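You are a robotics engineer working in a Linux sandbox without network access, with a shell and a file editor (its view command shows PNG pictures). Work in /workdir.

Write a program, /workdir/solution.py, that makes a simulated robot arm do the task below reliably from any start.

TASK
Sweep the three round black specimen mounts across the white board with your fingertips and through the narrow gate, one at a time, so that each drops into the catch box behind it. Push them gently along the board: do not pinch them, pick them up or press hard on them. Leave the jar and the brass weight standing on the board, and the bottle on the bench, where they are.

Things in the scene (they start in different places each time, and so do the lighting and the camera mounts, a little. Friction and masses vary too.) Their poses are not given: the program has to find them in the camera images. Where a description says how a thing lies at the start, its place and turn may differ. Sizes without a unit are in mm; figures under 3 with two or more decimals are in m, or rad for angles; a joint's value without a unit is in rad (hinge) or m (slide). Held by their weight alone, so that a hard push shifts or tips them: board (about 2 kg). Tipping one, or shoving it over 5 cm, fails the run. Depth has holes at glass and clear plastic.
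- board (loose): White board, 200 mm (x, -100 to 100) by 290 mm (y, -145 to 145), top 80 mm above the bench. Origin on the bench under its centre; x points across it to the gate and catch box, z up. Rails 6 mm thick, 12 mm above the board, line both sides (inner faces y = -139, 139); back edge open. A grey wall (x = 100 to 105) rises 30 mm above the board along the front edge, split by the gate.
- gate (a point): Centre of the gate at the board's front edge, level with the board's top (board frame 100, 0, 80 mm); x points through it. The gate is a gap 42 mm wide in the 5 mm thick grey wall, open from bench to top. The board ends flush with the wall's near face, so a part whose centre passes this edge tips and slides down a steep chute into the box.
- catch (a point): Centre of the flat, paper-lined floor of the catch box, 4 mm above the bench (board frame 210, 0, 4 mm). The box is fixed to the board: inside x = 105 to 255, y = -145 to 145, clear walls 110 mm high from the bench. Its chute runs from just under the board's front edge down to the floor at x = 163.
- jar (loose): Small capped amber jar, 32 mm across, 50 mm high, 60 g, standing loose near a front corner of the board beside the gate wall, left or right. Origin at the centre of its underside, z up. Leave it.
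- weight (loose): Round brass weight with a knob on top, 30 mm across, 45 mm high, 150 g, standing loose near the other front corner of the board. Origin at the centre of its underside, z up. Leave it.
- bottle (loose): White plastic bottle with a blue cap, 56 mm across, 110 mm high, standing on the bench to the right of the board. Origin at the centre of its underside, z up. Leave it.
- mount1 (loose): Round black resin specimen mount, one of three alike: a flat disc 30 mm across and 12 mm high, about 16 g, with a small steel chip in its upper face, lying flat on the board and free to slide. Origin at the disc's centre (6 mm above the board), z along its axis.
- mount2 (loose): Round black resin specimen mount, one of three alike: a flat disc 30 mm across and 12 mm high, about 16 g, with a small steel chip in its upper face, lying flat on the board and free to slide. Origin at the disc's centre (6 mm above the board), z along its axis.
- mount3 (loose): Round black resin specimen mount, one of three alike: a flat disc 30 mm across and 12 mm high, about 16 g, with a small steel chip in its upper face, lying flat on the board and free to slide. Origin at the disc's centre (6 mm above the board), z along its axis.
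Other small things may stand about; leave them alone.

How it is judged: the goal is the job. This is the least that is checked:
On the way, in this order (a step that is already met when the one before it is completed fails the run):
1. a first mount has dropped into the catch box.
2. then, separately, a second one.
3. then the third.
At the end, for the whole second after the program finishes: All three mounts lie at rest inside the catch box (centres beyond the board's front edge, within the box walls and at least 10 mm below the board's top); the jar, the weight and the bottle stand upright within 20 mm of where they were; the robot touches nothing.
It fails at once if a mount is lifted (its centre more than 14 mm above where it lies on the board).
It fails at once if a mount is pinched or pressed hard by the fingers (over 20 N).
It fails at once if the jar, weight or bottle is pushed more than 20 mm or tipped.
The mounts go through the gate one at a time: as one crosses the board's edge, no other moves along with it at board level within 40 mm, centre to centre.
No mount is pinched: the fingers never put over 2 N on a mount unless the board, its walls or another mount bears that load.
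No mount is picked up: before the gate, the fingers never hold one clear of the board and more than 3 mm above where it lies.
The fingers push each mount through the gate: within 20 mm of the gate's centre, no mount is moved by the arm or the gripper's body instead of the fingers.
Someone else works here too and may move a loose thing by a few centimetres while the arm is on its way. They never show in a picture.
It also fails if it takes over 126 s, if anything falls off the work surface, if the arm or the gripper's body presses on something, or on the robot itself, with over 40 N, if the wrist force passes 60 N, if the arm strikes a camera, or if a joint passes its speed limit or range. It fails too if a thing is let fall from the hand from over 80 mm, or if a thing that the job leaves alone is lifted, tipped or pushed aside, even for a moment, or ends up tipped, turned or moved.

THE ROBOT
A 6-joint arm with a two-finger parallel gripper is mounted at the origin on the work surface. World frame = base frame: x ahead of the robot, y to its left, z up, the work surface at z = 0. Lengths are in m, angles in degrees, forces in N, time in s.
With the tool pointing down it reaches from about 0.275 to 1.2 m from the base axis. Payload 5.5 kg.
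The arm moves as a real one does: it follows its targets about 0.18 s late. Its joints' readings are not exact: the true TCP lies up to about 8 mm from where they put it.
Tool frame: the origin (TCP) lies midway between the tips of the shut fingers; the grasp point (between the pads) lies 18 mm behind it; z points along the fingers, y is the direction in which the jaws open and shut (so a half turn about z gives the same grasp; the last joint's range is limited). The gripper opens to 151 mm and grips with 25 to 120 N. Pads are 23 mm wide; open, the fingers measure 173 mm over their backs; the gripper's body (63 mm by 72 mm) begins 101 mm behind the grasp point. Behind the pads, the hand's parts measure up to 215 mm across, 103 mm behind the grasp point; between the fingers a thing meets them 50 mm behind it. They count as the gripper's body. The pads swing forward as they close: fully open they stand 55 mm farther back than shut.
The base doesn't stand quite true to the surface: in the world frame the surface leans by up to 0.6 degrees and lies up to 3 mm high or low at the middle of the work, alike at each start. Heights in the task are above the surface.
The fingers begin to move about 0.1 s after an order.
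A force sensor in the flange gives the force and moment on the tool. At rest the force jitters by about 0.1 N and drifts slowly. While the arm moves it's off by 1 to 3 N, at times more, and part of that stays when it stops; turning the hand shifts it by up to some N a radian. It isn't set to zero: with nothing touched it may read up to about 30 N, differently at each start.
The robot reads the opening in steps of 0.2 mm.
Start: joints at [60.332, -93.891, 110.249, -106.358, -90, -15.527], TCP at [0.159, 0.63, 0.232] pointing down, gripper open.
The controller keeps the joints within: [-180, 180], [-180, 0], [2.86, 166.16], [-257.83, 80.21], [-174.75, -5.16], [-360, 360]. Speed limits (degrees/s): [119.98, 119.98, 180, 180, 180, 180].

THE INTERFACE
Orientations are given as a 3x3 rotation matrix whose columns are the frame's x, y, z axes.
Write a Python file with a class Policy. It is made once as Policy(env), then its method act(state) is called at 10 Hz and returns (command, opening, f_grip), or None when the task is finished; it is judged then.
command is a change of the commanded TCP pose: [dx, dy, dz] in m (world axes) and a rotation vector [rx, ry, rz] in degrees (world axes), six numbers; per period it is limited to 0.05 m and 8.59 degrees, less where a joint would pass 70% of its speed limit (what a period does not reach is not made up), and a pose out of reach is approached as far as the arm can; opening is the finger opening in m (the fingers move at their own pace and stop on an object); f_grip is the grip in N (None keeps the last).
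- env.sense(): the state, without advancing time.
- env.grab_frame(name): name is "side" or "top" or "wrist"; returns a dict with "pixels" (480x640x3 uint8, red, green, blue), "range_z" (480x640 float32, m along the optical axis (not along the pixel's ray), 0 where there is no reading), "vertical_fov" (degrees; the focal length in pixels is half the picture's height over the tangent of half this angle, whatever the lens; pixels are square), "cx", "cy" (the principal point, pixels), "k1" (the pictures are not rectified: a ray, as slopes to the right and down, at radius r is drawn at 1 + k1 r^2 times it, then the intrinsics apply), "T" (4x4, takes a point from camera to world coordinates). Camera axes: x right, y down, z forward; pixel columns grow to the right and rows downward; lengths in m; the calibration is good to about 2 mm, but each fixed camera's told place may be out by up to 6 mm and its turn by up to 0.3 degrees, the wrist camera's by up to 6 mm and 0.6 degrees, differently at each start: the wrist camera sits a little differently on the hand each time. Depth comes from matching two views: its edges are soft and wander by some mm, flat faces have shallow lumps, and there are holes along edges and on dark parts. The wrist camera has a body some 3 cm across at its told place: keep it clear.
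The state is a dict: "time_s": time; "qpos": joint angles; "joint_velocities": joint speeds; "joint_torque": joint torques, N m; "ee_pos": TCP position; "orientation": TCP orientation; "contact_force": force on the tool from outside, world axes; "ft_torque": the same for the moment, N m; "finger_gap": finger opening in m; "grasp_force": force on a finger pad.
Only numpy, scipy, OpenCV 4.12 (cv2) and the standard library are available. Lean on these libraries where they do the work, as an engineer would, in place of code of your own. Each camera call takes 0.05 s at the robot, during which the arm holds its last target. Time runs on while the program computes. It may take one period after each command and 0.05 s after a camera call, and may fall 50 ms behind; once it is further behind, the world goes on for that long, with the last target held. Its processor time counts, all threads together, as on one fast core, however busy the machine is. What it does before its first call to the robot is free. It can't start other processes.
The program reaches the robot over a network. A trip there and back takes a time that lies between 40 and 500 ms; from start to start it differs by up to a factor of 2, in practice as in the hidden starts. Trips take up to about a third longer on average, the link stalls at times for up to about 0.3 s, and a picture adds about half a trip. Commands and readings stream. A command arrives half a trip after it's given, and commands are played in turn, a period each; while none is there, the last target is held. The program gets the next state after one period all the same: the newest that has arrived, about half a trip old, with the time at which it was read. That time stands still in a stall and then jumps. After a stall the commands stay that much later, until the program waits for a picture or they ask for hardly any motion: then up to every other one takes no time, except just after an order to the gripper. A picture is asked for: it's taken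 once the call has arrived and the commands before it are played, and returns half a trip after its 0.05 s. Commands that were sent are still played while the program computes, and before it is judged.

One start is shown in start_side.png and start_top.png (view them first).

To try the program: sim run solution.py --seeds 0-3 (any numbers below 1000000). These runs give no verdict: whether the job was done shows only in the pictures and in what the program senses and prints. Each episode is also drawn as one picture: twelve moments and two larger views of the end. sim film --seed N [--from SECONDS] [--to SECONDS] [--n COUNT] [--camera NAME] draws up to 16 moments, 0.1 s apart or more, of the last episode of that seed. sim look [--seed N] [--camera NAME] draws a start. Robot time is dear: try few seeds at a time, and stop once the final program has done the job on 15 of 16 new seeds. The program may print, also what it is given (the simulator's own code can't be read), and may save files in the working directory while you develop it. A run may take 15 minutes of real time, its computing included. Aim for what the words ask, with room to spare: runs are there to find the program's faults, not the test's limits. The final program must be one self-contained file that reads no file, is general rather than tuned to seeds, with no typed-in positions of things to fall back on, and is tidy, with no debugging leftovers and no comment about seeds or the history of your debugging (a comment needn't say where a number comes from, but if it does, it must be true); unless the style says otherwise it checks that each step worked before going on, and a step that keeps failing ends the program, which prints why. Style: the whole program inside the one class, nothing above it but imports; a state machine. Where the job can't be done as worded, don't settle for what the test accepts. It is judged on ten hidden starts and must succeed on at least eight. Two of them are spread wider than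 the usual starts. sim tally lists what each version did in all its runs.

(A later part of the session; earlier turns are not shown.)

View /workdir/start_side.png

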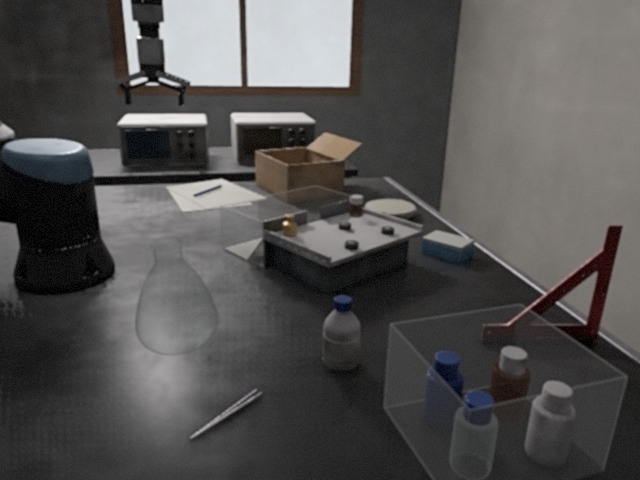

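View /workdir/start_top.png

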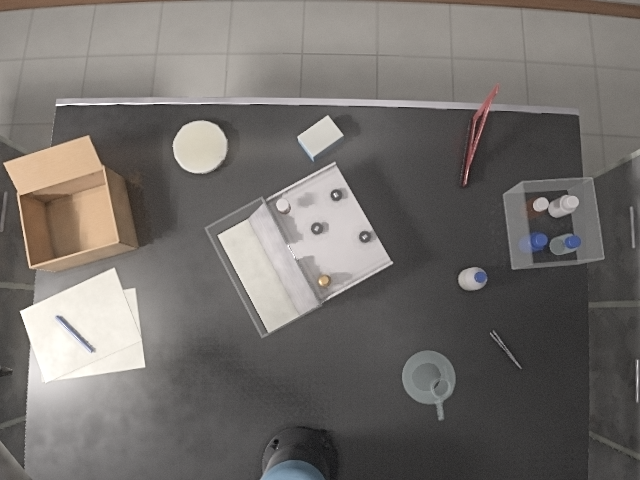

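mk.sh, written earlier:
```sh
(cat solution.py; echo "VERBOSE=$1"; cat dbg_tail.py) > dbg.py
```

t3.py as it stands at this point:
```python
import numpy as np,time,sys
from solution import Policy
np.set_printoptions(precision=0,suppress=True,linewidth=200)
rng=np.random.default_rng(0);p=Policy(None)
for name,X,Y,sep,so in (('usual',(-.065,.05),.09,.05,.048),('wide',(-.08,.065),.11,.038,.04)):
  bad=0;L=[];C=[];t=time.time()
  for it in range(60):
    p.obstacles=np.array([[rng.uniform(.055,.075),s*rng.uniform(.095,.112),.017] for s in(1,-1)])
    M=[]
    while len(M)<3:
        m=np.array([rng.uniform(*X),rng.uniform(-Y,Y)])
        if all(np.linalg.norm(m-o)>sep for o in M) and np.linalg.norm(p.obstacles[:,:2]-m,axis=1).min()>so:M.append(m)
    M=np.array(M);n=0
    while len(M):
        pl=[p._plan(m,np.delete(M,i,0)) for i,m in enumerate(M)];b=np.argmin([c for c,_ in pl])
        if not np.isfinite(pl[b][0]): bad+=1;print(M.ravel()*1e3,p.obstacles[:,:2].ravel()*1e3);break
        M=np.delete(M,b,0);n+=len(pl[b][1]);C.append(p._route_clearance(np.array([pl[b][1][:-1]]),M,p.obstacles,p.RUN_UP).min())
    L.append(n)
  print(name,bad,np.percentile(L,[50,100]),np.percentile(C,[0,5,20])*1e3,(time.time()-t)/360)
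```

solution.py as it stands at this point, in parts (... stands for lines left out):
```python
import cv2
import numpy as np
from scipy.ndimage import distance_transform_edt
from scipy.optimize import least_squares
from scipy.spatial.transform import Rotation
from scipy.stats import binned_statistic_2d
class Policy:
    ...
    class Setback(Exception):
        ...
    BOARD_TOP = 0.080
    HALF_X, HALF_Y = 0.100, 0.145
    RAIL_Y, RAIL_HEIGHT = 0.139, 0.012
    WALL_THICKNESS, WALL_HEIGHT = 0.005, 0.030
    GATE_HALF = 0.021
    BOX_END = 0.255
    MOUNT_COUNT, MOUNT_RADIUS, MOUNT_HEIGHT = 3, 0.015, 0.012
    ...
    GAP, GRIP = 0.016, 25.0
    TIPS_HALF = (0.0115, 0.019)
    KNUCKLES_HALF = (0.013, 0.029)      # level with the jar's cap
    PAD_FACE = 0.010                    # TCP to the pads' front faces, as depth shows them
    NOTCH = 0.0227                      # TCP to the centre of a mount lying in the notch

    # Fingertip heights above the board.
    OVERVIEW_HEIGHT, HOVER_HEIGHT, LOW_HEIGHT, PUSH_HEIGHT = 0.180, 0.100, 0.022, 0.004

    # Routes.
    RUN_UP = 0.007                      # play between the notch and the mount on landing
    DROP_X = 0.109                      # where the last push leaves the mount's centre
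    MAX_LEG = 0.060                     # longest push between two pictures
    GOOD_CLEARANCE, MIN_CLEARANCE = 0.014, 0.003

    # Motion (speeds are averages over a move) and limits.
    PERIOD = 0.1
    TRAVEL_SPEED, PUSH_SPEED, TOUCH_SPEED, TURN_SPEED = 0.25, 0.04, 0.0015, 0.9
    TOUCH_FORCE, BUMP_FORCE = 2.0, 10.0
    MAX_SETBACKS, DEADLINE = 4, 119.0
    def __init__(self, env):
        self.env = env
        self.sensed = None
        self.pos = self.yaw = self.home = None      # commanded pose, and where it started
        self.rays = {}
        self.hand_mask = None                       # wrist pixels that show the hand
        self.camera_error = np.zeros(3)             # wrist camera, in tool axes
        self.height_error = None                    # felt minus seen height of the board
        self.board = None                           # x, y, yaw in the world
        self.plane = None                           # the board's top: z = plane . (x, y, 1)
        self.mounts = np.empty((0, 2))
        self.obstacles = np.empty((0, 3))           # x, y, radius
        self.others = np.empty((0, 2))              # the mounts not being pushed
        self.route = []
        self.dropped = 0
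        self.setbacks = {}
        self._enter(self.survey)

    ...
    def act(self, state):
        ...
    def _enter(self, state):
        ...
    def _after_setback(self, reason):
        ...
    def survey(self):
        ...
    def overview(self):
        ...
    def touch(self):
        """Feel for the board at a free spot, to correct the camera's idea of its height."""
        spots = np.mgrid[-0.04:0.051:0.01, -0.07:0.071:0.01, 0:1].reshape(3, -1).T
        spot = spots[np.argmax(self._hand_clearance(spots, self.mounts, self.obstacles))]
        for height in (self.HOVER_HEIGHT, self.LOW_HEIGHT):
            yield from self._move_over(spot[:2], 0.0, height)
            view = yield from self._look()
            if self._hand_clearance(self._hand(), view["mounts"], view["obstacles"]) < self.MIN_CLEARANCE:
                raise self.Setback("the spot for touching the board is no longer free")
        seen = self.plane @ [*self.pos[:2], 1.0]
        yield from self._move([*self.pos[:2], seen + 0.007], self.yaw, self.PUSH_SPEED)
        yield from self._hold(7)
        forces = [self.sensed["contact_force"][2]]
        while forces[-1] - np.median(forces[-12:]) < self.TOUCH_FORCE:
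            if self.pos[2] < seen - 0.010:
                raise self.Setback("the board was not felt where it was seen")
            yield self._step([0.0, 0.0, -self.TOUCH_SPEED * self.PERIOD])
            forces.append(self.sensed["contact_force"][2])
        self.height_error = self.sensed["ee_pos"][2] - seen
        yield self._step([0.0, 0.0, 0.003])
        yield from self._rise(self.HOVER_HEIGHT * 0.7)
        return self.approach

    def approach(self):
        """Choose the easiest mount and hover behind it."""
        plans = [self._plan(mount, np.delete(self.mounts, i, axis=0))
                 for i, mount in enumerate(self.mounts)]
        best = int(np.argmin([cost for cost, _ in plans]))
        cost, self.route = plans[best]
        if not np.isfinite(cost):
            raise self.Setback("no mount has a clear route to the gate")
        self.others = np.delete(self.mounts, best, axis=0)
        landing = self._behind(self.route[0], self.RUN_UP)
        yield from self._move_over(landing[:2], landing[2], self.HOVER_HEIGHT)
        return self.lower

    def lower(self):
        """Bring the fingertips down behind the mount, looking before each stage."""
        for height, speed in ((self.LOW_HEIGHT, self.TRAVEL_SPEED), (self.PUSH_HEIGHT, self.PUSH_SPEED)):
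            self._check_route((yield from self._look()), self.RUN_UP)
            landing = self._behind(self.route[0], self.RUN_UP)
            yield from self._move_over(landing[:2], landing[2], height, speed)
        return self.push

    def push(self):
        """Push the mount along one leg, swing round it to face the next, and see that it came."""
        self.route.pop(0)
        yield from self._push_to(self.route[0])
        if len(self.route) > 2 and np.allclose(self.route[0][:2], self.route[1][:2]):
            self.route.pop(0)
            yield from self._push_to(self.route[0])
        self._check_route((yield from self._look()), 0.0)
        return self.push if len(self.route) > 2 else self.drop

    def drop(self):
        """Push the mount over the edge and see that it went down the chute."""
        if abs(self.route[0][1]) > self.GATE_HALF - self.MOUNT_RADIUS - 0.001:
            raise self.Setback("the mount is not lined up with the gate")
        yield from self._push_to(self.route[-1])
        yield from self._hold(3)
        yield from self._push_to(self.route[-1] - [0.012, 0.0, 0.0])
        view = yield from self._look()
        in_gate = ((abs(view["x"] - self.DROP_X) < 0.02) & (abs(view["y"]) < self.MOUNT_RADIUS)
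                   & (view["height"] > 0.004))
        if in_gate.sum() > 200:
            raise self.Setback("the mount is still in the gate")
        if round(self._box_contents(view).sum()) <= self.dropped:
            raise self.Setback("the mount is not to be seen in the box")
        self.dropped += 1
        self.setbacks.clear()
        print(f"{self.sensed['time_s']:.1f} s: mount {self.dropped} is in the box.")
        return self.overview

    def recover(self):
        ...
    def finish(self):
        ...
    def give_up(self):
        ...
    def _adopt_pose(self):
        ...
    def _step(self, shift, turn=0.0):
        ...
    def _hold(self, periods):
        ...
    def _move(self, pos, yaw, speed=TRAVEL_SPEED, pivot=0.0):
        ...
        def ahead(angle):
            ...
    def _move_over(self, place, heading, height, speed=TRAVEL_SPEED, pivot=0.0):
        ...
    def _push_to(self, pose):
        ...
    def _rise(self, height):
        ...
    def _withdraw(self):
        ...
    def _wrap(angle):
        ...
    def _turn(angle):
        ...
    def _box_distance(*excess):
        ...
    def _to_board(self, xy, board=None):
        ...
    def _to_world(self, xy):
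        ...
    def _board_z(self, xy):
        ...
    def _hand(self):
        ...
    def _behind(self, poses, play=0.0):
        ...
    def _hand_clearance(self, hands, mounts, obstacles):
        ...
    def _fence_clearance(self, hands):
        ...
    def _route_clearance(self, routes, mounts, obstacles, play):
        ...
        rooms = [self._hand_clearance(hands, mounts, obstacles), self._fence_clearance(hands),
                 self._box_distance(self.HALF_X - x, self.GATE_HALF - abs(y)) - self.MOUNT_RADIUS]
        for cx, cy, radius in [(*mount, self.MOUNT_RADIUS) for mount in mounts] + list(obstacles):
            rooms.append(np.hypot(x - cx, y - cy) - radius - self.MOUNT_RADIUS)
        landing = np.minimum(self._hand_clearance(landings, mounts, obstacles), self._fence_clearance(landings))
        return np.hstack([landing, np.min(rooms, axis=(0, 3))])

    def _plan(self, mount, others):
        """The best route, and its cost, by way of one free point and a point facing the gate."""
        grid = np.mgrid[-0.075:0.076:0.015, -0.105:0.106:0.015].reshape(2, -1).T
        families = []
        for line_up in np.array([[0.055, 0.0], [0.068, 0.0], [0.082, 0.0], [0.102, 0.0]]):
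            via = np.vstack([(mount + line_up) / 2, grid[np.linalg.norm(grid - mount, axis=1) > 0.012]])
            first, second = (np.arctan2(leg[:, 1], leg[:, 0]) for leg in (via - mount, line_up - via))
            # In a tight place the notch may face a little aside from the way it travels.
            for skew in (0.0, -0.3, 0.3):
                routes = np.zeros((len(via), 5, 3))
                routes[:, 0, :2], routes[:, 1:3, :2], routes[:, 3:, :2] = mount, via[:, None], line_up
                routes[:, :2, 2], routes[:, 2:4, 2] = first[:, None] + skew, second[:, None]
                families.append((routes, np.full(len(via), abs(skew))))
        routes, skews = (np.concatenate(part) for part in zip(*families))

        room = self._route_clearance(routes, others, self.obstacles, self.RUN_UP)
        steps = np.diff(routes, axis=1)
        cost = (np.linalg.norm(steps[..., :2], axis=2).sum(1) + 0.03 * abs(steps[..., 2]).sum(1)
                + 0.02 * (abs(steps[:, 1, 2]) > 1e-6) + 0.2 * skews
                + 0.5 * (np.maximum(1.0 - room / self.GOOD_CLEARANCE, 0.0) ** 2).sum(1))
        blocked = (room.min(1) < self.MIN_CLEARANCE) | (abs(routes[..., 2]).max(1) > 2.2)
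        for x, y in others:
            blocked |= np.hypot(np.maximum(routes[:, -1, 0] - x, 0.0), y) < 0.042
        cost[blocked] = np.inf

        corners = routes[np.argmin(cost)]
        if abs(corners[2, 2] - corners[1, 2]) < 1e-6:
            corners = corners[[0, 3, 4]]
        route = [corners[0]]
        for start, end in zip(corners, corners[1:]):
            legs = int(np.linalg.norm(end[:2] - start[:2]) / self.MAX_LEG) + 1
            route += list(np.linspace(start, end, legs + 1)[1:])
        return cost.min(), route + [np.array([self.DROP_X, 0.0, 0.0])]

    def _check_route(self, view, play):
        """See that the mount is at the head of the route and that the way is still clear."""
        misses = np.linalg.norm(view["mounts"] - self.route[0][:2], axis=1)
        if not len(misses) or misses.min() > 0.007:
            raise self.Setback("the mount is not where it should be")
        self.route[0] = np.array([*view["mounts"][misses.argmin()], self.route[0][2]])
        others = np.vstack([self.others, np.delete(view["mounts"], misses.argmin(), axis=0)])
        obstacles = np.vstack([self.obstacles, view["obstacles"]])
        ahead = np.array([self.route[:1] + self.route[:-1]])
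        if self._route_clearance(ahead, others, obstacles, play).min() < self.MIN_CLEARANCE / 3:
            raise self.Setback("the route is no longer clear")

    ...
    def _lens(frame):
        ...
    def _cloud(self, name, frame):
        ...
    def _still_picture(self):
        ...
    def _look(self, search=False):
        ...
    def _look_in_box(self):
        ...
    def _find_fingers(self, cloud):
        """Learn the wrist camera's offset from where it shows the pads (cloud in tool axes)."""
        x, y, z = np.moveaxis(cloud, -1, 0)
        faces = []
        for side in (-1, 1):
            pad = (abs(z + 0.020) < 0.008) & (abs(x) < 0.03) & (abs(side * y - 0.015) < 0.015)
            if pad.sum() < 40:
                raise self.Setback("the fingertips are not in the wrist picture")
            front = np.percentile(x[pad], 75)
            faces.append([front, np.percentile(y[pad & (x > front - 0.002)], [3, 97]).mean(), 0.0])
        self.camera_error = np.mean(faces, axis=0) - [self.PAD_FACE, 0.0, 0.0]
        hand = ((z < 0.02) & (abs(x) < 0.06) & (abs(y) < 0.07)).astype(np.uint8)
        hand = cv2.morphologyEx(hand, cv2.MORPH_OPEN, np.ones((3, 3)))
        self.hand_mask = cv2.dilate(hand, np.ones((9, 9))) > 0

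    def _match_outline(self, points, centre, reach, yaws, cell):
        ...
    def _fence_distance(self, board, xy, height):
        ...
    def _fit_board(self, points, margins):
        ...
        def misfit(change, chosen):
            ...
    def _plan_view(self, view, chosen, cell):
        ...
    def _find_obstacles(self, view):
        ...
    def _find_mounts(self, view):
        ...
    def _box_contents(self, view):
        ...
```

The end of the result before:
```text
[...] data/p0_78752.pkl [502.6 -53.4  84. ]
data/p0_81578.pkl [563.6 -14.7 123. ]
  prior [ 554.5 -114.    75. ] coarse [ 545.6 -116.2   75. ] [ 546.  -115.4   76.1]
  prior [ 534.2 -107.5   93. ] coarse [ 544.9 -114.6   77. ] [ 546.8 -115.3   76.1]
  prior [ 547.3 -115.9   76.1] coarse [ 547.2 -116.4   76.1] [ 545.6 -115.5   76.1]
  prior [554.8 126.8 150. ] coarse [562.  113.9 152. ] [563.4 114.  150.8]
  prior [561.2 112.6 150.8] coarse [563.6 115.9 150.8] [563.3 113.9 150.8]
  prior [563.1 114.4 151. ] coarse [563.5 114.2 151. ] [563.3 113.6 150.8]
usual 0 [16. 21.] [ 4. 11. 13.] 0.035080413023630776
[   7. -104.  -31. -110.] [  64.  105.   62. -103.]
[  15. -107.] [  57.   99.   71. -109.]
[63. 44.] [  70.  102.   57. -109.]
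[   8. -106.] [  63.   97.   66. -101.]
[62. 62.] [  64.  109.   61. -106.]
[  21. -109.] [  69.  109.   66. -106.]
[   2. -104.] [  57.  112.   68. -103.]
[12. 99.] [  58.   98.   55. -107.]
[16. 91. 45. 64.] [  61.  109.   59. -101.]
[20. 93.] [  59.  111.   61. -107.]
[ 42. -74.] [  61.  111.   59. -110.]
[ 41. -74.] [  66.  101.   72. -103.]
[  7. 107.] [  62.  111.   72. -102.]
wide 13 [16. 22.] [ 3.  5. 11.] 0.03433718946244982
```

```bash
cd /workdir; grep -c _plan_nudge solution.py; head -9 ed.py > ed2.py; cat >> ed2.py <<'E'
between("    def _plan(self","    def _check_route",'''    def _route_costs(self, routes, others):
        """Cost of travel, turning and tight places; infinite for routes that cannot be taken."""
        room = self._route_clearance(routes, others, self.obstacles, self.RUN_UP)
        steps = np.diff(routes, axis=1)
        cost = (np.linalg.norm(steps[..., :2], axis=2).sum(1)
                + (0.03 * abs(steps[..., 2]) + 0.02 * (abs(steps[..., 2]) > 1e-6)).sum(1)
                + 0.5 * (np.maximum(1.0 - room / self.GOOD_CLEARANCE, 0.0) ** 2).sum(1))
        to_back_edge = routes[:, 1, 0] < np.minimum(routes[:, 0, 0], self.MOUNT_RADIUS + 0.005 - self.HALF_X)
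        cost[(room.min(1) < self.MIN_CLEARANCE) | (abs(routes[..., 2]).max(1) > 2.2) | to_back_edge] = np.inf
        return cost

    def _first_legs(self, mount, ends):
        """Straight pushes from a mount to the given ends and to points close round it, with their skews."""
        angles = np.radians(np.arange(-150, 151, 10))
        rings = [mount + radius * np.column_stack([np.cos(angles), np.sin(angles)])
                 for radius in (0.012, 0.022, 0.035)]
        ends = np.vstack([ends, *rings])
        skews = np.tile(self.SKEWS, len(ends))
        ends = np.repeat(ends, len(self.SKEWS), axis=0)
        legs = np.zeros((len(ends), 2, 3))
        legs[:, 0, :2], legs[:, 1, :2] = mount, ends
        legs[..., 2] = (np.arctan2(*(ends - mount).T[::-1]) + skews)[:, None]
        possible = np.isfinite(self._route_costs(legs, []))
        return legs[possible], abs(skews[possible])

    def _plan_to_gate(self, mount, others):
        """Cost and corners of the best route by way of one free point to a point facing the gate."""
        line_ups = np.array([[0.055, 0.0], [0.068, 0.0], [0.082, 0.0], [0.102, 0.0]])
        grid = np.mgrid[-0.06:0.061:0.02, -0.1:0.101:0.02].reshape(2, -1).T
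        grid = grid[np.linalg.norm(grid - mount, axis=1) > 0.04]
        legs, skews = self._first_legs(mount, np.vstack([(mount + line_ups) / 2, grid]))
        if not len(legs):
            return np.inf, None
        routes = np.zeros((len(line_ups), len(legs), 5, 3))
        routes[:, :, :3] = legs[:, [0, 1, 1]]
        routes[:, :, 3:, :2] = line_ups[:, None, None]
        routes = routes.reshape(-1, 5, 3)
        routes[:, 2:4, 2] = np.arctan2(*(routes[:, 3, :2] - routes[:, 2, :2]).T[::-1])[:, None]
        cost = self._route_costs(routes, others) + 0.5 * np.tile(skews, len(line_ups)) ** 2
        for x, y in others:     # none may lie beside the last stretch
            cost[np.hypot(np.maximum(routes[:, -1, 0] - x, 0.0), y) < 0.042] = np.inf
        corners = routes[np.argmin(cost)]
        straight = abs(corners[2, 2] - corners[1, 2]) < 1e-6
        return cost.min(), corners[[0, 3, 4]] if straight else corners

    def _plan_nudge(self, mount, others):
        """Cost and corners of a short push that takes a hemmed-in mount to a better place."""
        legs, _ = self._first_legs(mount, np.empty((0, 2)))
        if not len(legs):
            return np.inf, None
        gain = abs(mount[1]) - abs(legs[:, 1, 1])
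        cost = np.where(gain > 0.004, self._route_costs(legs, others) - 20 * gain, np.inf)
        order = np.argsort(cost)[:np.isfinite(cost).sum()]
        order = order[np.sort(np.unique(legs[order, 1, :2], axis=0, return_index=True)[1])][:8]
        plans = [(cost[i] + min(self._plan_to_gate(legs[i, 1, :2], others)[0], 10.0), legs[i]) for i in order]
        return min(plans, key=lambda plan: plan[0], default=(np.inf, None))

    def _choose_route(self):
        """Route the easiest mount to the gate or, if none can get there, to a better place."""
        for planner in (self._plan_to_gate, self._plan_nudge):
            plans = []
            for i, mount in enumerate(self.mounts):
                others = np.delete(self.mounts, i, axis=0)
                plans.append((*planner(mount, others), others))
            cost, corners, self.others = min(plans, key=lambda plan: plan[0])
            if np.isfinite(cost):
                break
        else:
            raise self.Setback("no mount can be pushed without touching something else")
        self.after_route = self.drop if planner == self._plan_to_gate else self.recover
        self.route = [corners[0]]
        for start, end in zip(corners, corners[1:]):
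            legs = int(np.linalg.norm(end[:2] - start[:2]) / self.MAX_LEG) + 1
            self.route += list(np.linspace(start, end, legs + 1)[1:])

''')
rep("self.route[:1] + self.route[:-1]","self.route[:1] + self.route")
between("        plans = [self._plan(mount","        landing = self._behind(self.route[0], self.RUN_UP)\n        yield from self._move_over(landing[:2], landing[2], self.HOVER","        self._choose_route()\n")
rep("if len(self.route) > 2 and np.allclose","if len(self.route) > 1 and np.allclose")
rep("self.push if len(self.route) > 2 else self.drop","self.push if len(self.route) > 1 else self.after_route")
rep("self._push_to(self.route[-1])","self._push_to(np.array([self.DROP_X, 0.0, 0.0]))")
rep("self._push_to(self.route[-1] - [0.012, 0.0, 0.0])","self._push_to(np.array([self.DROP_X - 0.008, 0.0, 0.0]))")
rep("        self.route = []\n","        self.route = []\n        self.after_route = None                     # the state that follows the route's end\n")
rep("RUN_UP = 0.007 ","RUN_UP = 0.006 ")
rep("    GOOD_CLEARANCE,","    SKEWS = (0.0, -0.25, 0.25, -0.45, 0.45)     # in a tight place the notch may face aside\n    GOOD_CLEARANCE,")
open('solution.py','w').write(s)
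E
python3 ed2.py
python3 - <<'E'
s=open('t3.py').read()
i=s.index("    M=np.array(M);n=0");j=s.index("    L.append(n)")
s=s[:i]+'''    p.mounts=np.array(M);n=0
    while len(p.mounts):
        try:p._choose_route();assert n<8
        except Exception as e: bad+=1;print(repr(e)[:20],p.mounts.ravel()*1e3,p.obstacles[:,:2].ravel()*1e3,n);break
        n+=1;C.append(p._route_clearance(np.array([p.route]),p.others,p.obstacles,p.RUN_UP).min())
        p.mounts=p.others if p.after_route==p.drop else np.vstack([p.others,p.route[-1][:2]])
'''+s[j:]
open('t3.py','w').write(s)
E
python3 t3.py; sh mk.sh 1; sim run dbg.py --seeds 2-5 > log2.txt; grep -v -E '^ +[0-9.]+ (push|drop|touch)' log2.txt | cut -c1-170
```

```text
0
usual 0 [3. 3.] [ 9. 12. 13.] 0.048038382000393336
Setback('no mount ca [   7. -104.  -31. -110.] [  64.  105.   62. -103.] 1
Setback('no mount ca [73. 58.] [  64.  109.   61. -106.] 3
Setback('no mount ca [  21. -109.] [  69.  109.   66. -106.] 2
Setback('no mount ca [27. 80.] [  58.   98.   55. -107.] 4
Setback('no mount ca [ 53. -70.] [  61.  111.   59. -110.] 3
wide 5 [3. 4.] [ 3.  4. 10.] 0.03861210743586222
seed 2: ran (61.16 s, 1.28 s of it while the program computed)
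  peaks (forces smoothed over 0.04 s; joint_speed as a share of its limit): {'wrist_N': 12.32, 'joint_speed': 0.48}
  printed:
      5.0 overview lag 0.0 dB [-0.7 -5.1  0.8] hand [-54.9   0.8  -0.8] z 177.6 rel [ 0.  41.4] M [-54.3  42.3  13.8 -75.5  45.1  14.3] O [  65. -104.   15.   72.  107.  
     16.7 lower    lag 0.0 dB [-0.4  0.6  0.1] hand [ 20.2  28.9 -32. ] z 99.6 rel [29.1  0.6] M [ 13.5 -76.   45.2  14. ] O [  66. -103.   16.   75.  108.   17.]
     18.2 lower    lag 0.1 dB [-0.7 -0.2  0. ] hand [ 21.1  28.5 -31.9] z 21.8 rel [28.4  0.7] M [ 13.7 -75.3  45.6  14.1] O [  64. -105.   17.   74.  109.   17.]
       box 1.06 diff 0.00
    23.7 s: mount 1 is in the box.
     26.4 overview lag 0.1 dB [ 1.7 -0.3 -0.1] hand [-60.    1.6   0.1] z 179.9 rel [ 6.  41.1] M [ 13.6 -75.7 -54.   42.7] O [  65. -103.   16.   73.  109.   18.]
     28.6 lower    lag 0.0 dB [1.2 2.6 0.1] hand [  -3.  -100.1   61.3] z 100.9 rel [29.8 -2.2] M [-54.2  43.   13.3 -75. ] O [  64. -104.   15.]
     30.3 lower    lag 0.0 dB [-0.2 -1.1  0.1] hand [   0.6 -100.2   61.3] z 21.9 rel [28.3  0.8] M [-53.8  43.4  13.5 -75. ] O [  65. -103.   15.]
       box 2.14 diff 2.32
    38.9 s: mount 2 is in the box.
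     41.6 overview lag 0.0 dB [ 1.7 -0.2 -0. ] hand [-60.1   1.7   0. ] z 179.9 rel [ 6.3 41.2] M [-53.8  42.9] O [  64. -104.   16.   74.  108.   17.]
     43.3 lower    lag 0.0 dB [-1.5 -0.3  0.1] hand [-79.9  52.2 -21.6] z 99.3 rel [28.2  0.6] M [-53.4  42.3] O [ 74. 108.  18.]
     44.8 lower    lag 0.0 dB [-0.8  0.1  0. ] hand [-80.1  52.1 -21.6] z 21.9 rel [28.  1.] M [-53.7  42.8] O [ 74. 109.  18.]
       box 3.29 diff 1.48
    53.5 s: mount 3 is in the box.
     56.2 overview lag 0.0 dB [ 1.6 -0.2 -0. ] hand [-60.1   1.6   0. ] z 179.9 rel None M [] O [  64. -103.   16.   74.  107.   16.]
     58.2 finish   lag 0.1 dB [-1.2  0.6 -0. ] hand [99.6 -1.2  0. ] z 99.8 rel None M [] O [  66. -104.   15.   73.  108.   18.]
       box 3.25 diff 0.26
     59.6 finish   lag 0.0 dB [0.  0.1 0. ] hand [99.9 -0.1 -0. ] z 100.0 rel None M [] O [  66. -104.   15.   74.  108.   17.]
       box 3.24 diff 0.22
    Done: all mounts lie at rest in the catch box.
    r_532188 board [496.5 -61.9  81.8] cam [-1.8  0.4  0. ] h 0.8
seed 3: ran (69.03 s, 1.6 s of it while the program computed)
  peaks (forces smoothed over 0.04 s; joint_speed as a share of its limit): {'wrist_N': 16.9, 'joint_speed': 0.41}
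  printed:
      5.3 overview lag 0.0 dB [ 7.3 -4.4  1.3] hand [-52.4   5.4  -1.3] z 171.9 rel [ 11.1 -70.1] M [-43.  -65.   -5.4  73.6  36.5 -45.1] O [ 59. -98.  16.  65. 106.  17.
     20.0 lower    lag 0.0 dB [-2.3 -0.2  0.1] hand [-24.4  93.7 -50.7] z 99.8 rel [27.6  1.8] M [-42.9 -64.8  36.2 -45.4  -5.5  73.5] O [ 64. 106.  17.]
     21.7 lower    lag 0.0 dB [-0.1 -0.2 -0.1] hand [-23.6  95.5 -50.6] z 22.1 rel [28.  -0.3] M [-43.  -64.5  -6.1  73.6  34.5 -42.9] O [ 64. 108.  18.]
       box 1.26 diff 0.00
    30.8 s: mount 1 is in the box.
     33.6 overview lag 0.0 dB [ 0.1 -0.7 -0. ] hand [-59.3  -0.3   0. ] z 180.2 rel [ 16.6 -64.4] M [ 36.5 -45.1 -42.7 -64.7] O [ 59. -98.  16.  64. 107.  17.]
     35.5 lower    lag 0.0 dB [0.8 1.6 0. ] hand [ 10.7 -58.1  30.4] z 99.8 rel [28.5 -1.7] M [ 36.2 -45.1] O [  60. -100.   16.   64.  107.   17.]
     37.2 lower    lag 0.0 dB [-0.1  0.1 -0. ] hand [ 11.3 -59.7  30.4] z 22.1 rel [29.1 -0.1] M [ 36.5 -45. ] O [  61. -100.   16.   63.  108.   18.]
       box 2.17 diff 1.98
    45.3 s: mount 2 is in the box.
     48.1 overview lag 0.0 dB [ 0.1 -0.7 -0. ] hand [-59.4  -0.3   0. ] z 180.1 rel [ 16.5 -64.5] M [-42.8 -64.8] O [ 60. -99.  16.  64. 108.  18.]
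     50.0 lower    lag 0.0 dB [ 1.   1.1 -0.1] hand [-67.  -79.4  33.6] z 100.0 rel [28.1 -1.1] M [-43.  -64.7] O [  60. -100.   16.]
     51.7 lower    lag 0.0 dB [-0.1  0.1  0. ] hand [-67.1 -80.6  33.5] z 22.1 rel [29.  -0.2] M [-42.9 -64.7] O [  60. -100.   16.]
       box 3.32 diff 1.55
    61.1 s: mount 3 is in the box.
     63.8 overview lag 0.0 dB [ 0.  -0.7 -0. ] hand [-59.3  -0.4   0. ] z 180.1 rel None M [] O [ 60. -98.  16.  64. 108.  17.]
     66.0 finish   lag 0.0 dB [-0.   0.9  0.1] hand [99.2  0.2 -0.1] z 99.4 rel None M [] O [  61. -100.   15.   64.  108.   17.]
       box 3.10 diff 0.48
     67.5 finish   lag 0.0 dB [-0.1 -0.  -0. ] hand [100.   -0.1   0. ] z 100.0 rel None M [] O [  62. -100.   15.   64.  107.   17.]
       box 3.14 diff 0.23
    Done: all mounts lie at rest in the catch box.
    r_838995 board [567.3 -19.6 121.4] cam [ 3.2 -0.9  0. ] h -3.0
seed 4: ran (61.61 s, 1.51 s of it while the program computed)
  peaks (forces smoothed over 0.04 s; joint_speed as a share of its limit): {'wrist_N': 14.22, 'joint_speed': 0.43}
  printed:
      4.8 overview lag 0.0 dB [ 7.1 -3.9  0.3] hand [-57.2   8.   -0.3] z 180.5 rel [23.6 28.2] M [-51.  -72.7 -33.4  36.1  22.8 -43.3] O [ 69. -98.  16.  73. 109.  17.]
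     14.6 lower    lag 0.0 dB [2.1 0.6 0.1] hand [  4.7 -64.4  53.3] z 100.1 rel [27.9 -1.3] M [ 22.4 -42.8 -33.6  36.3] O [ 69. -99.  15.]
     16.2 lower    lag 0.0 dB [-0.1 -0.2 -0.2] hand [  5.6 -66.   53.5] z 22.1 rel [28.9  0. ] M [ 22.7 -42.7 -33.7  36.5] O [  70. -100.   16.]
       box 1.25 diff 0.00
    23.1 s: mount 1 is in the box.
     25.8 overview lag 0.0 dB [-0.5 -0.5 -0. ] hand [-59.5  -0.4   0. ] z 179.6 rel [26.1 36.7] M [-33.4  36.3 -51.2 -72.8] O [ 69. -99.  15.  74. 110.  18.]
     27.6 lower    lag 0.0 dB [-1.2  0.4 -0.1] hand [-60.3  45.9 -22.3] z 100.0 rel [28.4  1.3] M [-33.5  36.4 -51.5 -73.4] O [ 63. -97.  13.  73. 110.  17.]
     29.2 lower    lag 0.0 dB [-0.  -0.2 -0. ] hand [-59.8  47.3 -22.3] z 22.1 rel [28.6 -0.4] M [-51.7 -73.3 -33.5  36. ] O [ 73. 112.  19.]
       box 2.35 diff 1.11
    37.6 s: mount 2 is in the box.
     40.3 overview lag 0.0 dB [-0.5 -0.5 -0. ] hand [-59.4  -0.5   0. ] z 179.6 rel [  8.  -72.1] M [-51.4 -72.6] O [ 69. -98.  15.  74. 110.  18.]
     42.2 lower    lag 0.0 dB [ 1.5 -0.3 -0. ] hand [-75.  -87.3  34.4] z 100.3 rel [27.7 -1. ] M [-51.5 -72.5] O [  69. -100.   15.]
     43.7 lower    lag 0.0 dB [-0.4 -0.3  0. ] hand [-74.9 -89.   34.3] z 22.1 rel [28.4  0.1] M [-51.5 -72.9] O [ 69. -99.  15.]
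       box 3.63 diff 4.17
    53.9 s: mount 3 is in the box.
     56.6 overview lag 0.0 dB [-0.7 -0.4  0. ] hand [-59.5  -0.6  -0. ] z 179.7 rel None M [] O [  70. -100.   15.   74.  110.   18.]
     58.6 finish   lag 0.0 dB [0.9 0.8 0.1] hand [99.1  0.6 -0.1] z 99.8 rel None M [] O [ 71. -99.  15.  72. 109.  17.]
       box 3.51 diff 0.27
     60.0 finish   lag 0.0 dB [-0.  -0.  -0.1] hand [100.    0.1   0.1] z 100.0 rel None M [] O [  70. -100.   16.   74.  109.   16.]
       box 3.52 diff 0.24
    Done: all mounts lie at rest in the catch box.
    r_552581 board [504.2  63.2  81.4] cam [ 3.6 -1.2  0. ] h 4.1
seed 5: ran (63.73 s, 1.57 s of it while the program computed)
  peaks (forces smoothed over 0.04 s; joint_speed as a share of its limit): {'wrist_N': 14.52, 'joint_speed': 0.48}
  printed:
      5.0 overview lag 0.0 dB [ 4.9 -9.   1.2] hand [-50.4   5.   -1.2] z 178.5 rel [-18.2  54.1] M [-58.4 -61.5 -67.5  59.5  44.3 -34.3] O [  65.  104.   16.   67. -107.
     16.0 lower    lag 0.0 dB [2.  2.7 0.1] hand [ 25.5 -55.6  55.3] z 100.4 rel [28.7 -2.4] M [-67.5  60.5  43.8 -33.4] O [  65.  104.   15.   69. -105.   17.]
     17.6 lower    lag 0.0 dB [-0.4 -0.4 -0. ] hand [ 27.9 -57.4  55.4] z 22.2 rel [28.5  0.2] M [-67.6  59.6  44.  -33.9] O [  60.   95.    9.   77. -107.   12.]
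       box 0.97 diff 0.00
    23.6 s: mount 1 is in the box.
     26.3 overview lag 0.0 dB [ 1.1 -0.2 -0.2] hand [-59.7   0.9   0.2] z 179.4 rel [-7.5 58.8] M [-67.4  59.7 -58.5 -62. ] O [  64.  104.   15.   67. -106.   17.]
     28.1 lower    lag 0.0 dB [0.9 0.7 0. ] hand [-84.3 -74.7  28.6] z 100.5 rel [29.  -0.7] M [-67.5  59.1 -58.5 -61.5] O [  68. -106.   17.]
     29.8 lower    lag 0.0 dB [-0.4 -0.7  0.2] hand [-83.3 -75.5  28.5] z 22.2 rel [28.1  0.6] M [-67.4  60.  -58.9 -61.6] O [  68. -108.   18.]
       box 2.15 diff 1.21
    39.9 s: mount 2 is in the box.
     42.5 overview lag 0.0 dB [ 1.2 -0.  -0.1] hand [-59.8   1.1   0.1] z 179.4 rel [-7.5 58.5] M [-67.4  59.6] O [  65.  104.   15.   65. -108.   19.]
     44.4 lower    lag 0.0 dB [-1.6 -1.1  0. ] hand [-92.3  70.4 -26. ] z 99.7 rel [27.1  1.6] M [-67.2  60. ] O [ 65. 105.  16.]
     45.9 lower    lag 0.0 dB [-0.4 -0.4  0.1] hand [-92.6  72.2 -26. ] z 22.2 rel [28.2  0.1] M [-67.3  59.9] O [ 66. 105.  16.]
       box 3.63 diff 2.90
    56.2 s: mount 3 is in the box.
     58.9 overview lag 0.0 dB [ 1.2 -0.1 -0.2] hand [-59.8   1.    0.2] z 179.4 rel None M [] O [  64.  103.   15.   66. -107.   18.]
     60.8 finish   lag 0.0 dB [-1.   0.8  0.2] hand [99.  -1.1 -0.2] z 100.0 rel None M [] O [  68. -106.   16.   66.  104.   16.]
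       box 3.38 diff 0.33
     62.2 finish   lag 0.0 dB [-0.   0.1  0. ] hand [99.9 -0.  -0. ] z 100.1 rel None M [] O [  66.  105.   16.   67. -106.   17.]
       box 3.49 diff 0.23
    Done: all mounts lie at rest in the catch box.
    r_227209 board [480.5 -46.5  97.3] cam [6.9 0.8 0. ] h 2.1
seed 2 drawn, picture: /workdir/pics/film_13_2.png
seed 3 drawn, picture: /workdir/pics/film_13_3.png
seed 4 drawn, picture: /workdir/pics/film_13_4.png
seed 5 drawn, picture: /workdir/pics/film_13_5.png
4 run
```

```bash
cd /workdir; head -9 ed.py > ed3.py; cat >> ed3.py <<'E'
rep("seen + 0.007]","seen + 0.009]")
rep("seen - 0.010:","seen - 0.011:")
rep("""        faces = []
        for side in (-1, 1):
            pad = (abs(z + 0.020) < 0.008) & (abs(x) < 0.03) & (abs(side * y - 0.015) < 0.015)
            if pad.sum() < 40:
                raise self.Setback("the fingertips are not in the wrist picture")
""","""        pads = (abs(z + 0.020) < 0.008) & (abs(x) < 0.03) & (abs(y) < 0.035)
        if pads.sum() < 80:
            raise self.Setback("the fingertips are not in the wrist picture")
        middle = np.percentile(y[pads], [15, 85]).mean()
        faces = []
        for pad in (pads & (y < middle), pads & (y > middle)):
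""")
open('solution.py','w').write(s)
E
python3 ed3.py; sh mk.sh 1
cp dbg.py inj.py; cat >> inj.py <<'E'
_Q=Policy
class Policy(_Q):
    n=0
    def _choose_route(s):
        s.n+=1
        if s.n==1: s.board=s.board+[*(s._turn(s.board[2])@[-.04,.015]),.1]; print('INJECT board')
        if s.n==3: s.mounts=s.mounts+[.025,0]; print('INJECT mounts')
        s.SKEWS=(.45,-.45) if s.dropped>=1 else _Q.SKEWS
        super()._choose_route(); print(np.array(s.route).ravel()*np.tile([1e3,1e3,57.3],len(s.route)))
E
sim run inj.py --seeds 6-7 | cut -c1-150
```

```text
seed 6: stopped at 92.07 s: the program stopped with an error, or used up its computing time (92.07 s, 2.11 s of it while the program computed)
  peaks (forces smoothed over 0.04 s; joint_speed as a share of its limit): {'wrist_N': 21.9, 'joint_speed': 0.44}
  printed:
    Traceback (most recent call last):
      File "/workdir/inj.py", line 675, in act
        pickle.dump(dict(rec=s.rec,F=np.array(s.F),cam=s.camera_error,mask=s.hand_mask,h=s.height_error),open('data/%s.pkl'%tag,'wb'))
        ~~~~~~~~~~~^^^^^^^^^^^^^^^^^^^^^^^^^^^^^^^^^^^^^^^^^^^^^^^^^^^^^^^^^^^^^^^^^^^^^^^^^^^^^^^^^^^^^^^^^^^^^^^^^^^^^^^^^^^^^^^^^^^
    OSError: [Errno 27] File too large
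      5.6 overview lag 0.0 dB [ 8.3 -2.2 -0.3] hand [-55.8   7.2   0.3] z 171.7 rel [ -5.  -59.2] M [ 46.5 -37.5  40.8  24.2 -60.5 -52. ] O [  60.  10
      7.6 touch    lag 0.0 dB [-0.1  0.4  0. ] hand [-40.4  70.   -0. ] z 99.9 rel [ 80.9 -45.9] M [ 46.5 -36.9 -61.2 -51.6  40.5  24.1] O [  61.  104
      9.4 touch    lag 0.0 dB [-0.3  0.2 -0. ] hand [-40.3  69.7   0. ] z 21.9 rel [ 80.4 -46. ] M [ 46.3 -37.2 -61.6 -51.6  40.1  23.8] O [  61.  105
    INJECT board
    [ 40.8  24.2 -41.7  68.    0.  -41.7  68.    0.    0. ]
     23.1 lower    lag 0.0 dB [14.5 -0.2 -2.5] hand [ 22.1  57.7 -39.1] z 99.9 rel [73.8 10.5] M [ 88.3 -42.4 -19.7 -50.9  86.   19.3] O []
    23.1 s, lower: the mount is not where it should be.
     25.2 overview lag 0.0 dB [-9.6 42.3 -3.1] hand [-103.3   -1.6    3.1] z 180.3 rel [ 39.3 -52.6] M [-61.2 -52.   39.8  24.5  45.7 -37.3] O [  61. 
    25.2 s, overview: the board has been moved.
     27.0 overview lag 0.0 dB [ 0.1 -0.1  0. ] hand [-59.9   0.1  -0. ] z 179.8 rel [ -1.2 -51.8] M [-61.1 -51.7  46.2 -37.3  40.3  24.1] O [  61.  10
    [ 40.3  24.1 -41.1  68.    0.  -41.1  68.    0.    0. ]
     29.1 lower    lag 0.0 dB [-1.6  0.9 -0. ] hand [ 17.4  41.6 -41. ] z 99.5 rel [29.   2.1] M [ 40.6  24.2 -61.2 -51.8  46.4 -37.2] O [  62.  103. 
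     30.9 lower    lag 0.0 dB [ 0.2 -0.2 -0. ] hand [ 19.2  43.2 -41.1] z 22.0 rel [28.4 -0.6] M [-61.2 -51.2  40.3  24.1  46.4 -37.2] O [  60.  103. 
     34.5 push     lag 0.0 dB [ 1.6 -0.2  0.1] hand [45.9  1.5 -0.1] z 4.0 rel [23.6 -1.9] M [69.5 -0.5] O [  61.  104.   18.   69. -109.   17.]
     37.3 drop     lag 0.0 dB [ 0.1  0.2 -0. ] hand [78.1  0.2  0. ] z 3.9 rel None M [] O [  59.  103.   18.   69. -108.   16.]
       box 0.97 diff 0.00
    37.3 s: mount 1 is in the box.
     40.2 overview lag 0.0 dB [-0.3 -0.7 -0.1] hand [-59.4  -0.6   0.1] z 180.4 rel [ -2.  -51.1] M [ 46.3 -37.2 -61.3 -51.7] O [  61.  102.   17.   6
    INJECT mounts
    [ 71.3 -37.2  74.2  65.2  -2.8  74.2  65.2  -2.8  44.5  68.    0.   44.5  68.    0.    0. ]
     43.0 lower    lag 0.0 dB [2.1 3.3 0. ] hand [ 60.8 -62.1  74.2] z 99.5 rel [19.7 20.7] M [-61.5 -51.9  46.3 -37.5] O [ 59. 102.  18.]
    43.0 s, lower: the mount is not where it should be.
     45.7 overview lag 0.0 dB [-2.1 -3.4 -0.1] hand [-57.2  -2.9   0.1] z 180.1 rel [ -3.6 -48.6] M [-60.8 -51.5  46.3 -37. ] O [  61.  102.   18.   6
    [ 46.3 -37.   54.2  52.4  -2.5  54.2  52.4  -2.5  44.   55.    0.   44.   55.    0.    0. ]
     48.0 lower    lag 0.0 dB [1.6 2.3 0. ] hand [ 27.7 -58.1  54.2] z 99.6 rel [27.7 -3.1] M [ 46.4 -37.4] O [  59.  103.   18.   68. -108.   15.]
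     49.8 lower    lag 0.0 dB [-0.2  0.  -0. ] hand [ 29.6 -60.9  54.3] z 21.9 rel [29. -0.] M [ 46.6 -37.3 -62.9 -50.9] O [  54.   93.    9.   80. -1
     52.8 push     lag 0.0 dB [-0.4 -0.4  0. ] hand [ 36.3 -18.8  44. ] z 3.8 rel [23.1 -0.9] M [53.6 -3.4] O [  60.  106.   19.   69. -108.   15.]
     55.1 push     lag 0.0 dB [-1.  -1.5  0.1] hand [33.5 -1.4 -0.1] z 3.9 rel [23.3  1.9] M [56.8  0.5] O [  60.  104.   19.   68. -108.   16.]
     58.2 drop     lag 0.0 dB [0.1 0.4 0. ] hand [77.9  0.2 -0. ] z 3.8 rel None M [] O [  60.  103.   18.   69. -108.   16.]
       box 2.13 diff 1.20
    58.2 s: mount 2 is in the box.
     61.1 overview lag 0.0 dB [-0.4 -0.8 -0.1] hand [-59.3  -0.6   0.1] z 180.4 rel [ -2.2 -50.9] M [-61.5 -51.5] O [  61.  103.   18.   68. -107.   1
    [-61.5 -51.5   1.1 -10.7 -25.7   1.1  40.    0.    1.1  40.    0.    0.   55.    0.    0.   55.    0.    0. ]
     63.1 lower    lag 0.0 dB [-0.2 -0.  -0. ] hand [-90.2 -52.3   1.2] z 100.1 rel [28.7  0. ] M [-61.4 -51.7] O [  60.  104.   18.   68. -108.   15.
     65.0 lower    lag 0.0 dB [ 0.  -0.2  0. ] hand [-89.9 -52.3   1.1] z 21.9 rel [28.9  0. ] M [-61.  -51.7] O [ 49. 102.   8.]
     68.2 push     lag 0.0 dB [0.2 0.6 0. ] hand [-34.  -25.8   1.1] z 3.8 rel [24.5 -5.5] M [ -9.4 -30.8] O [  62.  104.   19.   69. -108.   16.]
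     70.9 push     lag 0.0 dB [0.1 0.2 0.1] hand [17.1  0.2 -0.1] z 3.8 rel [ 25.9 -15.2] M [ 43. -15.] O [  62.  103.   18.   69. -108.   16.]
    70.9 s, push: the mount is not where it should be.
     74.0 overview lag 0.0 dB [-0.2 -0.5 -0.1] hand [-59.6  -0.4   0.1] z 180.4 rel [102.  -14.8] M [ 42.4 -15.1] O [  60.  103.   18.   68. -108.   1
    [ 42.4 -15.1  14.2  59.3  -0.9  14.2  59.3  -0.9   6.1  68.    0.    6.1  68.    0.    0. ]
     76.0 lower    lag 0.0 dB [0.8 0.7 0. ] hand [ 14.1 -21.2  14.2] z 99.7 rel [28.8 -0.9] M [ 42.2 -15. ] O [  60.  103.   18.   69. -107.   15.]
     77.8 lower    lag 0.0 dB [-0.1 -0.   0. ] hand [ 14.4 -22.1  14.2] z 21.9 rel [28.8 -0.2] M [ 42.4 -15.2] O [  60.  103.   18.   70. -108.   16.]
     80.5 push     lag 0.0 dB [-0.2 -0.3  0. ] hand [37.  -3.7  6.1] z 3.9 rel [22.8 -0.2] M [59.6 -1.5] O [  60.  103.   18.   71. -108.   16.]
     82.2 push     lag 0.0 dB [0.  0.1 0.1] hand [45.3  0.  -0.1] z 4.0 rel [22.8  0.1] M [68.   0.1] O [  61.  103.   17.   70. -108.   17.]
     85.0 drop     lag 0.0 dB [-0.   0.3  0. ] hand [78.  0. -0.] z 3.8 rel None M [] O [  60.  102.   18.   69. -108.   16.]
       box 3.62 diff 2.99
    85.0 s: mount 3 is in the box.
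     87.9 overview lag 0.0 dB [-0.4 -0.7 -0.1] hand [-59.4  -0.8   0.1] z 180.4 rel None M [] O [  61.  102.   17.   68. -108.   16.]
     90.2 finish   lag 0.0 dB [0.6 0.9 0.1] hand [99.2  0.6 -0.1] z 99.2 rel None M [] O [  61.  103.   17.   70. -108.   15.]
       box 3.46 diff 0.29
     91.8 finish   lag 0.0 dB [-0.  -0.1 -0.1] hand [100.1   0.1   0.1] z 100.0 rel None M [] O [  61.  103.   17.   70. -108.   15.]
       box 3.41 diff 0.26
    Done: all mounts lie at rest in the catch box.
    r_968380 board [525.6 -51.3 104.9] cam [2.4 0.7 0. ] h -4.4
seed 7: stopped at 86.58 s: the program stopped with an error, or used up its computing time (86.58 s, 2.3 s of it while the program computed)
  peaks (forces smoothed over 0.04 s; joint_speed as a share of its limit): {'wrist_N': 15.2, 'joint_speed': 0.42}
  printed:
    Traceback (most recent call last):
      File "/workdir/inj.py", line 675, in act
        pickle.dump(dict(rec=s.rec,F=np.array(s.F),cam=s.camera_error,mask=s.hand_mask,h=s.height_error),open('data/%s.pkl'%tag,'wb'))
        ~~~~~~~~~~~^^^^^^^^^^^^^^^^^^^^^^^^^^^^^^^^^^^^^^^^^^^^^^^^^^^^^^^^^^^^^^^^^^^^^^^^^^^^^^^^^^^^^^^^^^^^^^^^^^^^^^^^^^^^^^^^^^^
    OSError: [Errno 27] File too large
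      5.5 overview lag 0.0 dB [ 4.1 -1.7 -0. ] hand [-58.1   4.    0. ] z 172.4 rel [83.3 54.6] M [ 25.2  58.6 -54.5 -79.   46.5 -12. ] O [  64. -108.
      7.2 touch    lag 0.0 dB [-0.2  0.3  0. ] hand [-40.4   9.8  -0. ] z 100.1 rel [65.9 48.6] M [-54.4 -78.9  25.6  58.4  46.6 -12. ] O [  64. -109.
      8.9 touch    lag 0.0 dB [-0.5  0.1 -0. ] hand [-40.1   9.5   0. ] z 22.2 rel [66.  49.2] M [ 25.8  58.8 -54.2 -79.2  46.5 -12.5] O [  62. -109. 
    INJECT board
    [ 46.5 -12.   29.2  68.    0.   29.2  68.    0.    0. ]
     20.8 lower    lag 0.0 dB [-0.6 -3.5 -5. ] hand [ 27.1 -24.9  34.1] z 99.8 rel [ 48.8 -41. ] M [ 90.5 -31.5  70.4  39.4] O [  93. -130.    8.]
    20.8 s, lower: the mount is not where it should be.
     22.7 overview lag 0.0 dB [14.5 32.4 -0.6] hand [-91.6  15.7   0.6] z 179.7 rel [ 47.8 -95.3] M [ 36.6  58.7 -42.8 -79.2  57.3 -12.7] O [  75. -10
    22.7 s, overview: the board has been moved.
     24.2 overview lag 0.0 dB [-0.3 11.3 -0.1] hand [-71.3   0.1   0.1] z 179.9 rel [ 16.6 -78.8] M [-54.5 -78.6  25.4  58.4  46.  -12.4] O [  64. -10
    [ 46.  -12.4  29.3  68.    0.   29.3  68.    0.    0. ]
     26.2 lower    lag 0.0 dB [1.8 1.6 0.1] hand [ 19.4 -24.6  29.2] z 99.9 rel [29.7 -1.8] M [ 25.4  58.3  46.1 -11.7 -56.4 -78.1] O [  61. -107.   1
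     27.9 lower    lag 0.0 dB [-0.4  0.1 -0.1] hand [ 21.  -26.2  29.4] z 22.2 rel [29. -0.] M [ 25.3  58.7  46.3 -12.  -52.5 -75.6] O [  63. -108.   
     30.8 push     lag 0.0 dB [-1.4 -0.9 -0. ] hand [46.1 -1.5  0. ] z 3.8 rel [22.6  0.9] M [68.7 -0.6] O [  62. -108.   18.   75.  108.   16.]
     33.5 drop     lag 0.0 dB [ 0.3  0.5 -0. ] hand [77.8  0.3  0. ] z 3.8 rel None M [] O [  65. -109.   18.   74.  107.   16.]
       box 1.25 diff 0.00
    33.5 s: mount 1 is in the box.
     36.3 overview lag 0.0 dB [-0.1 -1.2 -0.1] hand [-58.8  -0.3   0.1] z 180.0 rel [  4.  -79.1] M [-54.6 -79.4  25.1  58.8] O [  63. -108.   17.   7
    INJECT mounts
    [-29.6 -79.4  23.    5.2 -39.7  23.   40.    0.   23.   40.    0.    0.   55.    0.    0.   55.    0.    0. ]
     38.3 lower    lag 0.0 dB [1.  0.1 0.1] hand [-56.2 -89.5  22.9] z 100.7 rel [5.9 9.5] M [ 25.   58.5 -54.5 -78.5] O [  63. -109.   18.]
    38.3 s, lower: the mount is not where it should be.
     40.2 overview lag 0.0 dB [-1.  -0.2 -0.1] hand [-59.9  -1.1   0.1] z 179.1 rel [  5.2 -77.7] M [-54.5 -78.8  25.4  58.6] O [  63. -109.   18.   7
    [ 25.4  58.6 -33.7  42.7  29.3 -33.7  60.    0.  -33.7  60.    0.    0.   68.    0.    0.   68.    0.    0. ]
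     42.2 lower    lag 0.0 dB [-2.   1.3  0.1] hand [  0.2  72.5 -33.7] z 99.4 rel [28.9  2.1] M [-54.7 -79.1  25.4  58.2] O [  63. -108.   17.   74. 
     44.0 lower    lag 0.0 dB [-0.2  0.1 -0. ] hand [  1.3  74.  -33.6] z 22.2 rel [28.3  0.4] M [-54.9 -79.5  25.1  58.6] O [ 73. 107.  16.]
     46.5 push     lag 0.0 dB [ 0.1 -0.   0.1] hand [ 23.9  42.  -33.7] z 4.0 rel [22.9  2.5] M [-54.5 -79.3  44.3  31.3] O [  63. -110.   19.   74.  
     49.1 push     lag 0.0 dB [ 1.9 -0.5  0.1] hand [37.9  1.8 -0.1] z 4.1 rel [26.1  3. ] M [64.   4.7] O [  63. -108.   17.   75.  107.   17.]
     50.5 push     lag 0.0 dB [ 0.1  0.  -0. ] hand [45.3  0.1  0. ] z 4.0 rel [23.3  3.3] M [68.6  3.4] O [  63. -109.   19.   74.  108.   16.]
     53.2 drop     lag 0.0 dB [0.4 0.4 0. ] hand [78.   0.4 -0. ] z 3.8 rel None M [] O [  62. -107.   17.   74.  108.   17.]
       box 2.23 diff 0.98
    53.2 s: mount 2 is in the box.
     56.0 overview lag 0.0 dB [-0.1 -1.3 -0.1] hand [-58.7  -0.4   0.1] z 180.0 rel [  4.3 -78.7] M [-54.2 -79. ] O [  63. -107.   18.   73.  107.   1
    [-54.2 -79.   14.2 -22.8 -52.7  14.2   8.6 -26.3  14.2  40.    0.   14.2  40.    0.    0.   55.    0.    0.   55.    0.    0. ]
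     57.9 lower    lag 0.0 dB [ 0.3 -0.   0.1] hand [-82.2 -85.5  14.1] z 100.8 rel [28.6  0.1] M [-54.5 -78.5] O [  64. -108.   18.]
     59.7 lower    lag 0.0 dB [-0.6 -0.   0.1] hand [-82.5 -86.   14.1] z 22.2 rel [28.3  0.4] M [-55.1 -78.7] O [  61. -108.   17.]
     62.4 push     lag 0.0 dB [ 0.1  0.2 -0.1] hand [-45.  -58.1  14.3] z 3.7 rel [23.4 -2.3] M [-21.7 -54.6] O [  64. -110.   19.]
     64.5 push     lag 0.0 dB [ 0.1  0.7 -0.1] hand [-14.  -31.8  14.3] z 3.7 rel [24.4 -6. ] M [ 11.1 -31.6] O [  64. -108.   18.   73.  108.   16.]
     67.0 push     lag 0.0 dB [-0.5 -0.1  0. ] hand [17.4 -0.5 -0. ] z 3.6 rel [ 27.4 -10.2] M [ 44.8 -10.7] O [  63. -107.   17.   76.  107.   16.]
    67.0 s, push: the mount is not where it should be.
     69.9 overview lag 0.0 dB [ 0.3 -0.8 -0. ] hand [-59.2   0.3   0. ] z 179.9 rel [103.4 -11.4] M [ 44.2 -11.1] O [  63. -108.   17.   73.  106.   1
    [ 44.2 -11.1   4.2  63.3  -0.1   4.2  63.3  -0.1   1.8  68.    0.    1.8  68.    0.    0. ]
     71.8 lower    lag 0.0 dB [0.6 0.8 0. ] hand [ 14.8 -12.7   4.2] z 99.9 rel [29.6 -0.2] M [ 44.4 -10.7] O [  63. -108.   18.   74.  108.   16.]
     73.5 lower    lag 0.0 dB [-0.5  0.1 -0. ] hand [ 15.6 -13.4   4.2] z 22.2 rel [28.6  0.6] M [ 44.1 -10.6] O [  64. -108.   17.   74.  108.   17.]
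     75.8 push     lag 0.0 dB [-0. -0.  0.] hand [40.6 -0.9  1.7] z 3.9 rel [22.8 -1.1] M [63.4 -1.3] O [  63. -108.   17.   74.  108.   17.]
     77.2 push     lag 0.0 dB [-0.1  0.1 -0. ] hand [45.2 -0.1  0. ] z 4.0 rel [22.4  0.1] M [67.6  0. ] O [  64. -109.   18.   75.  108.   16.]
     79.9 drop     lag 0.0 dB [0.4 0.4 0. ] hand [78.   0.4 -0. ] z 3.8 rel None M [] O [  64. -108.   17.   74.  108.   17.]
       box 3.59 diff 4.00
    79.9 s: mount 3 is in the box.
     82.7 overview lag 0.0 dB [-0.2 -1.2 -0.1] hand [-58.8  -0.4   0.1] z 180.0 rel None M [] O [  63. -107.   17.   73.  107.   15.]
     84.8 finish   lag 0.0 dB [0.7 1.4 0.1] hand [98.7  0.5 -0.1] z 99.2 rel None M [] O [  63. -108.   17.   75.  107.   15.]
       box 3.47 diff 0.34
     86.4 finish   lag 0.0 dB [-0.1  0.   0. ] hand [100.   -0.1  -0. ] z 100.0 rel None M [] O [  64. -107.   17.   76.  106.   14.]
       box 3.44 diff 0.23
    Done: all mounts lie at rest in the catch box.
    r_470848 board [588.2 -66.3  93.1] cam [ 2.4 -2.6  0. ] h -2.3
seed 6 drawn, picture: /workdir/pics/film_15_6.png
seed 7 drawn, picture: /workdir/pics/film_15_7.png
2 run
```

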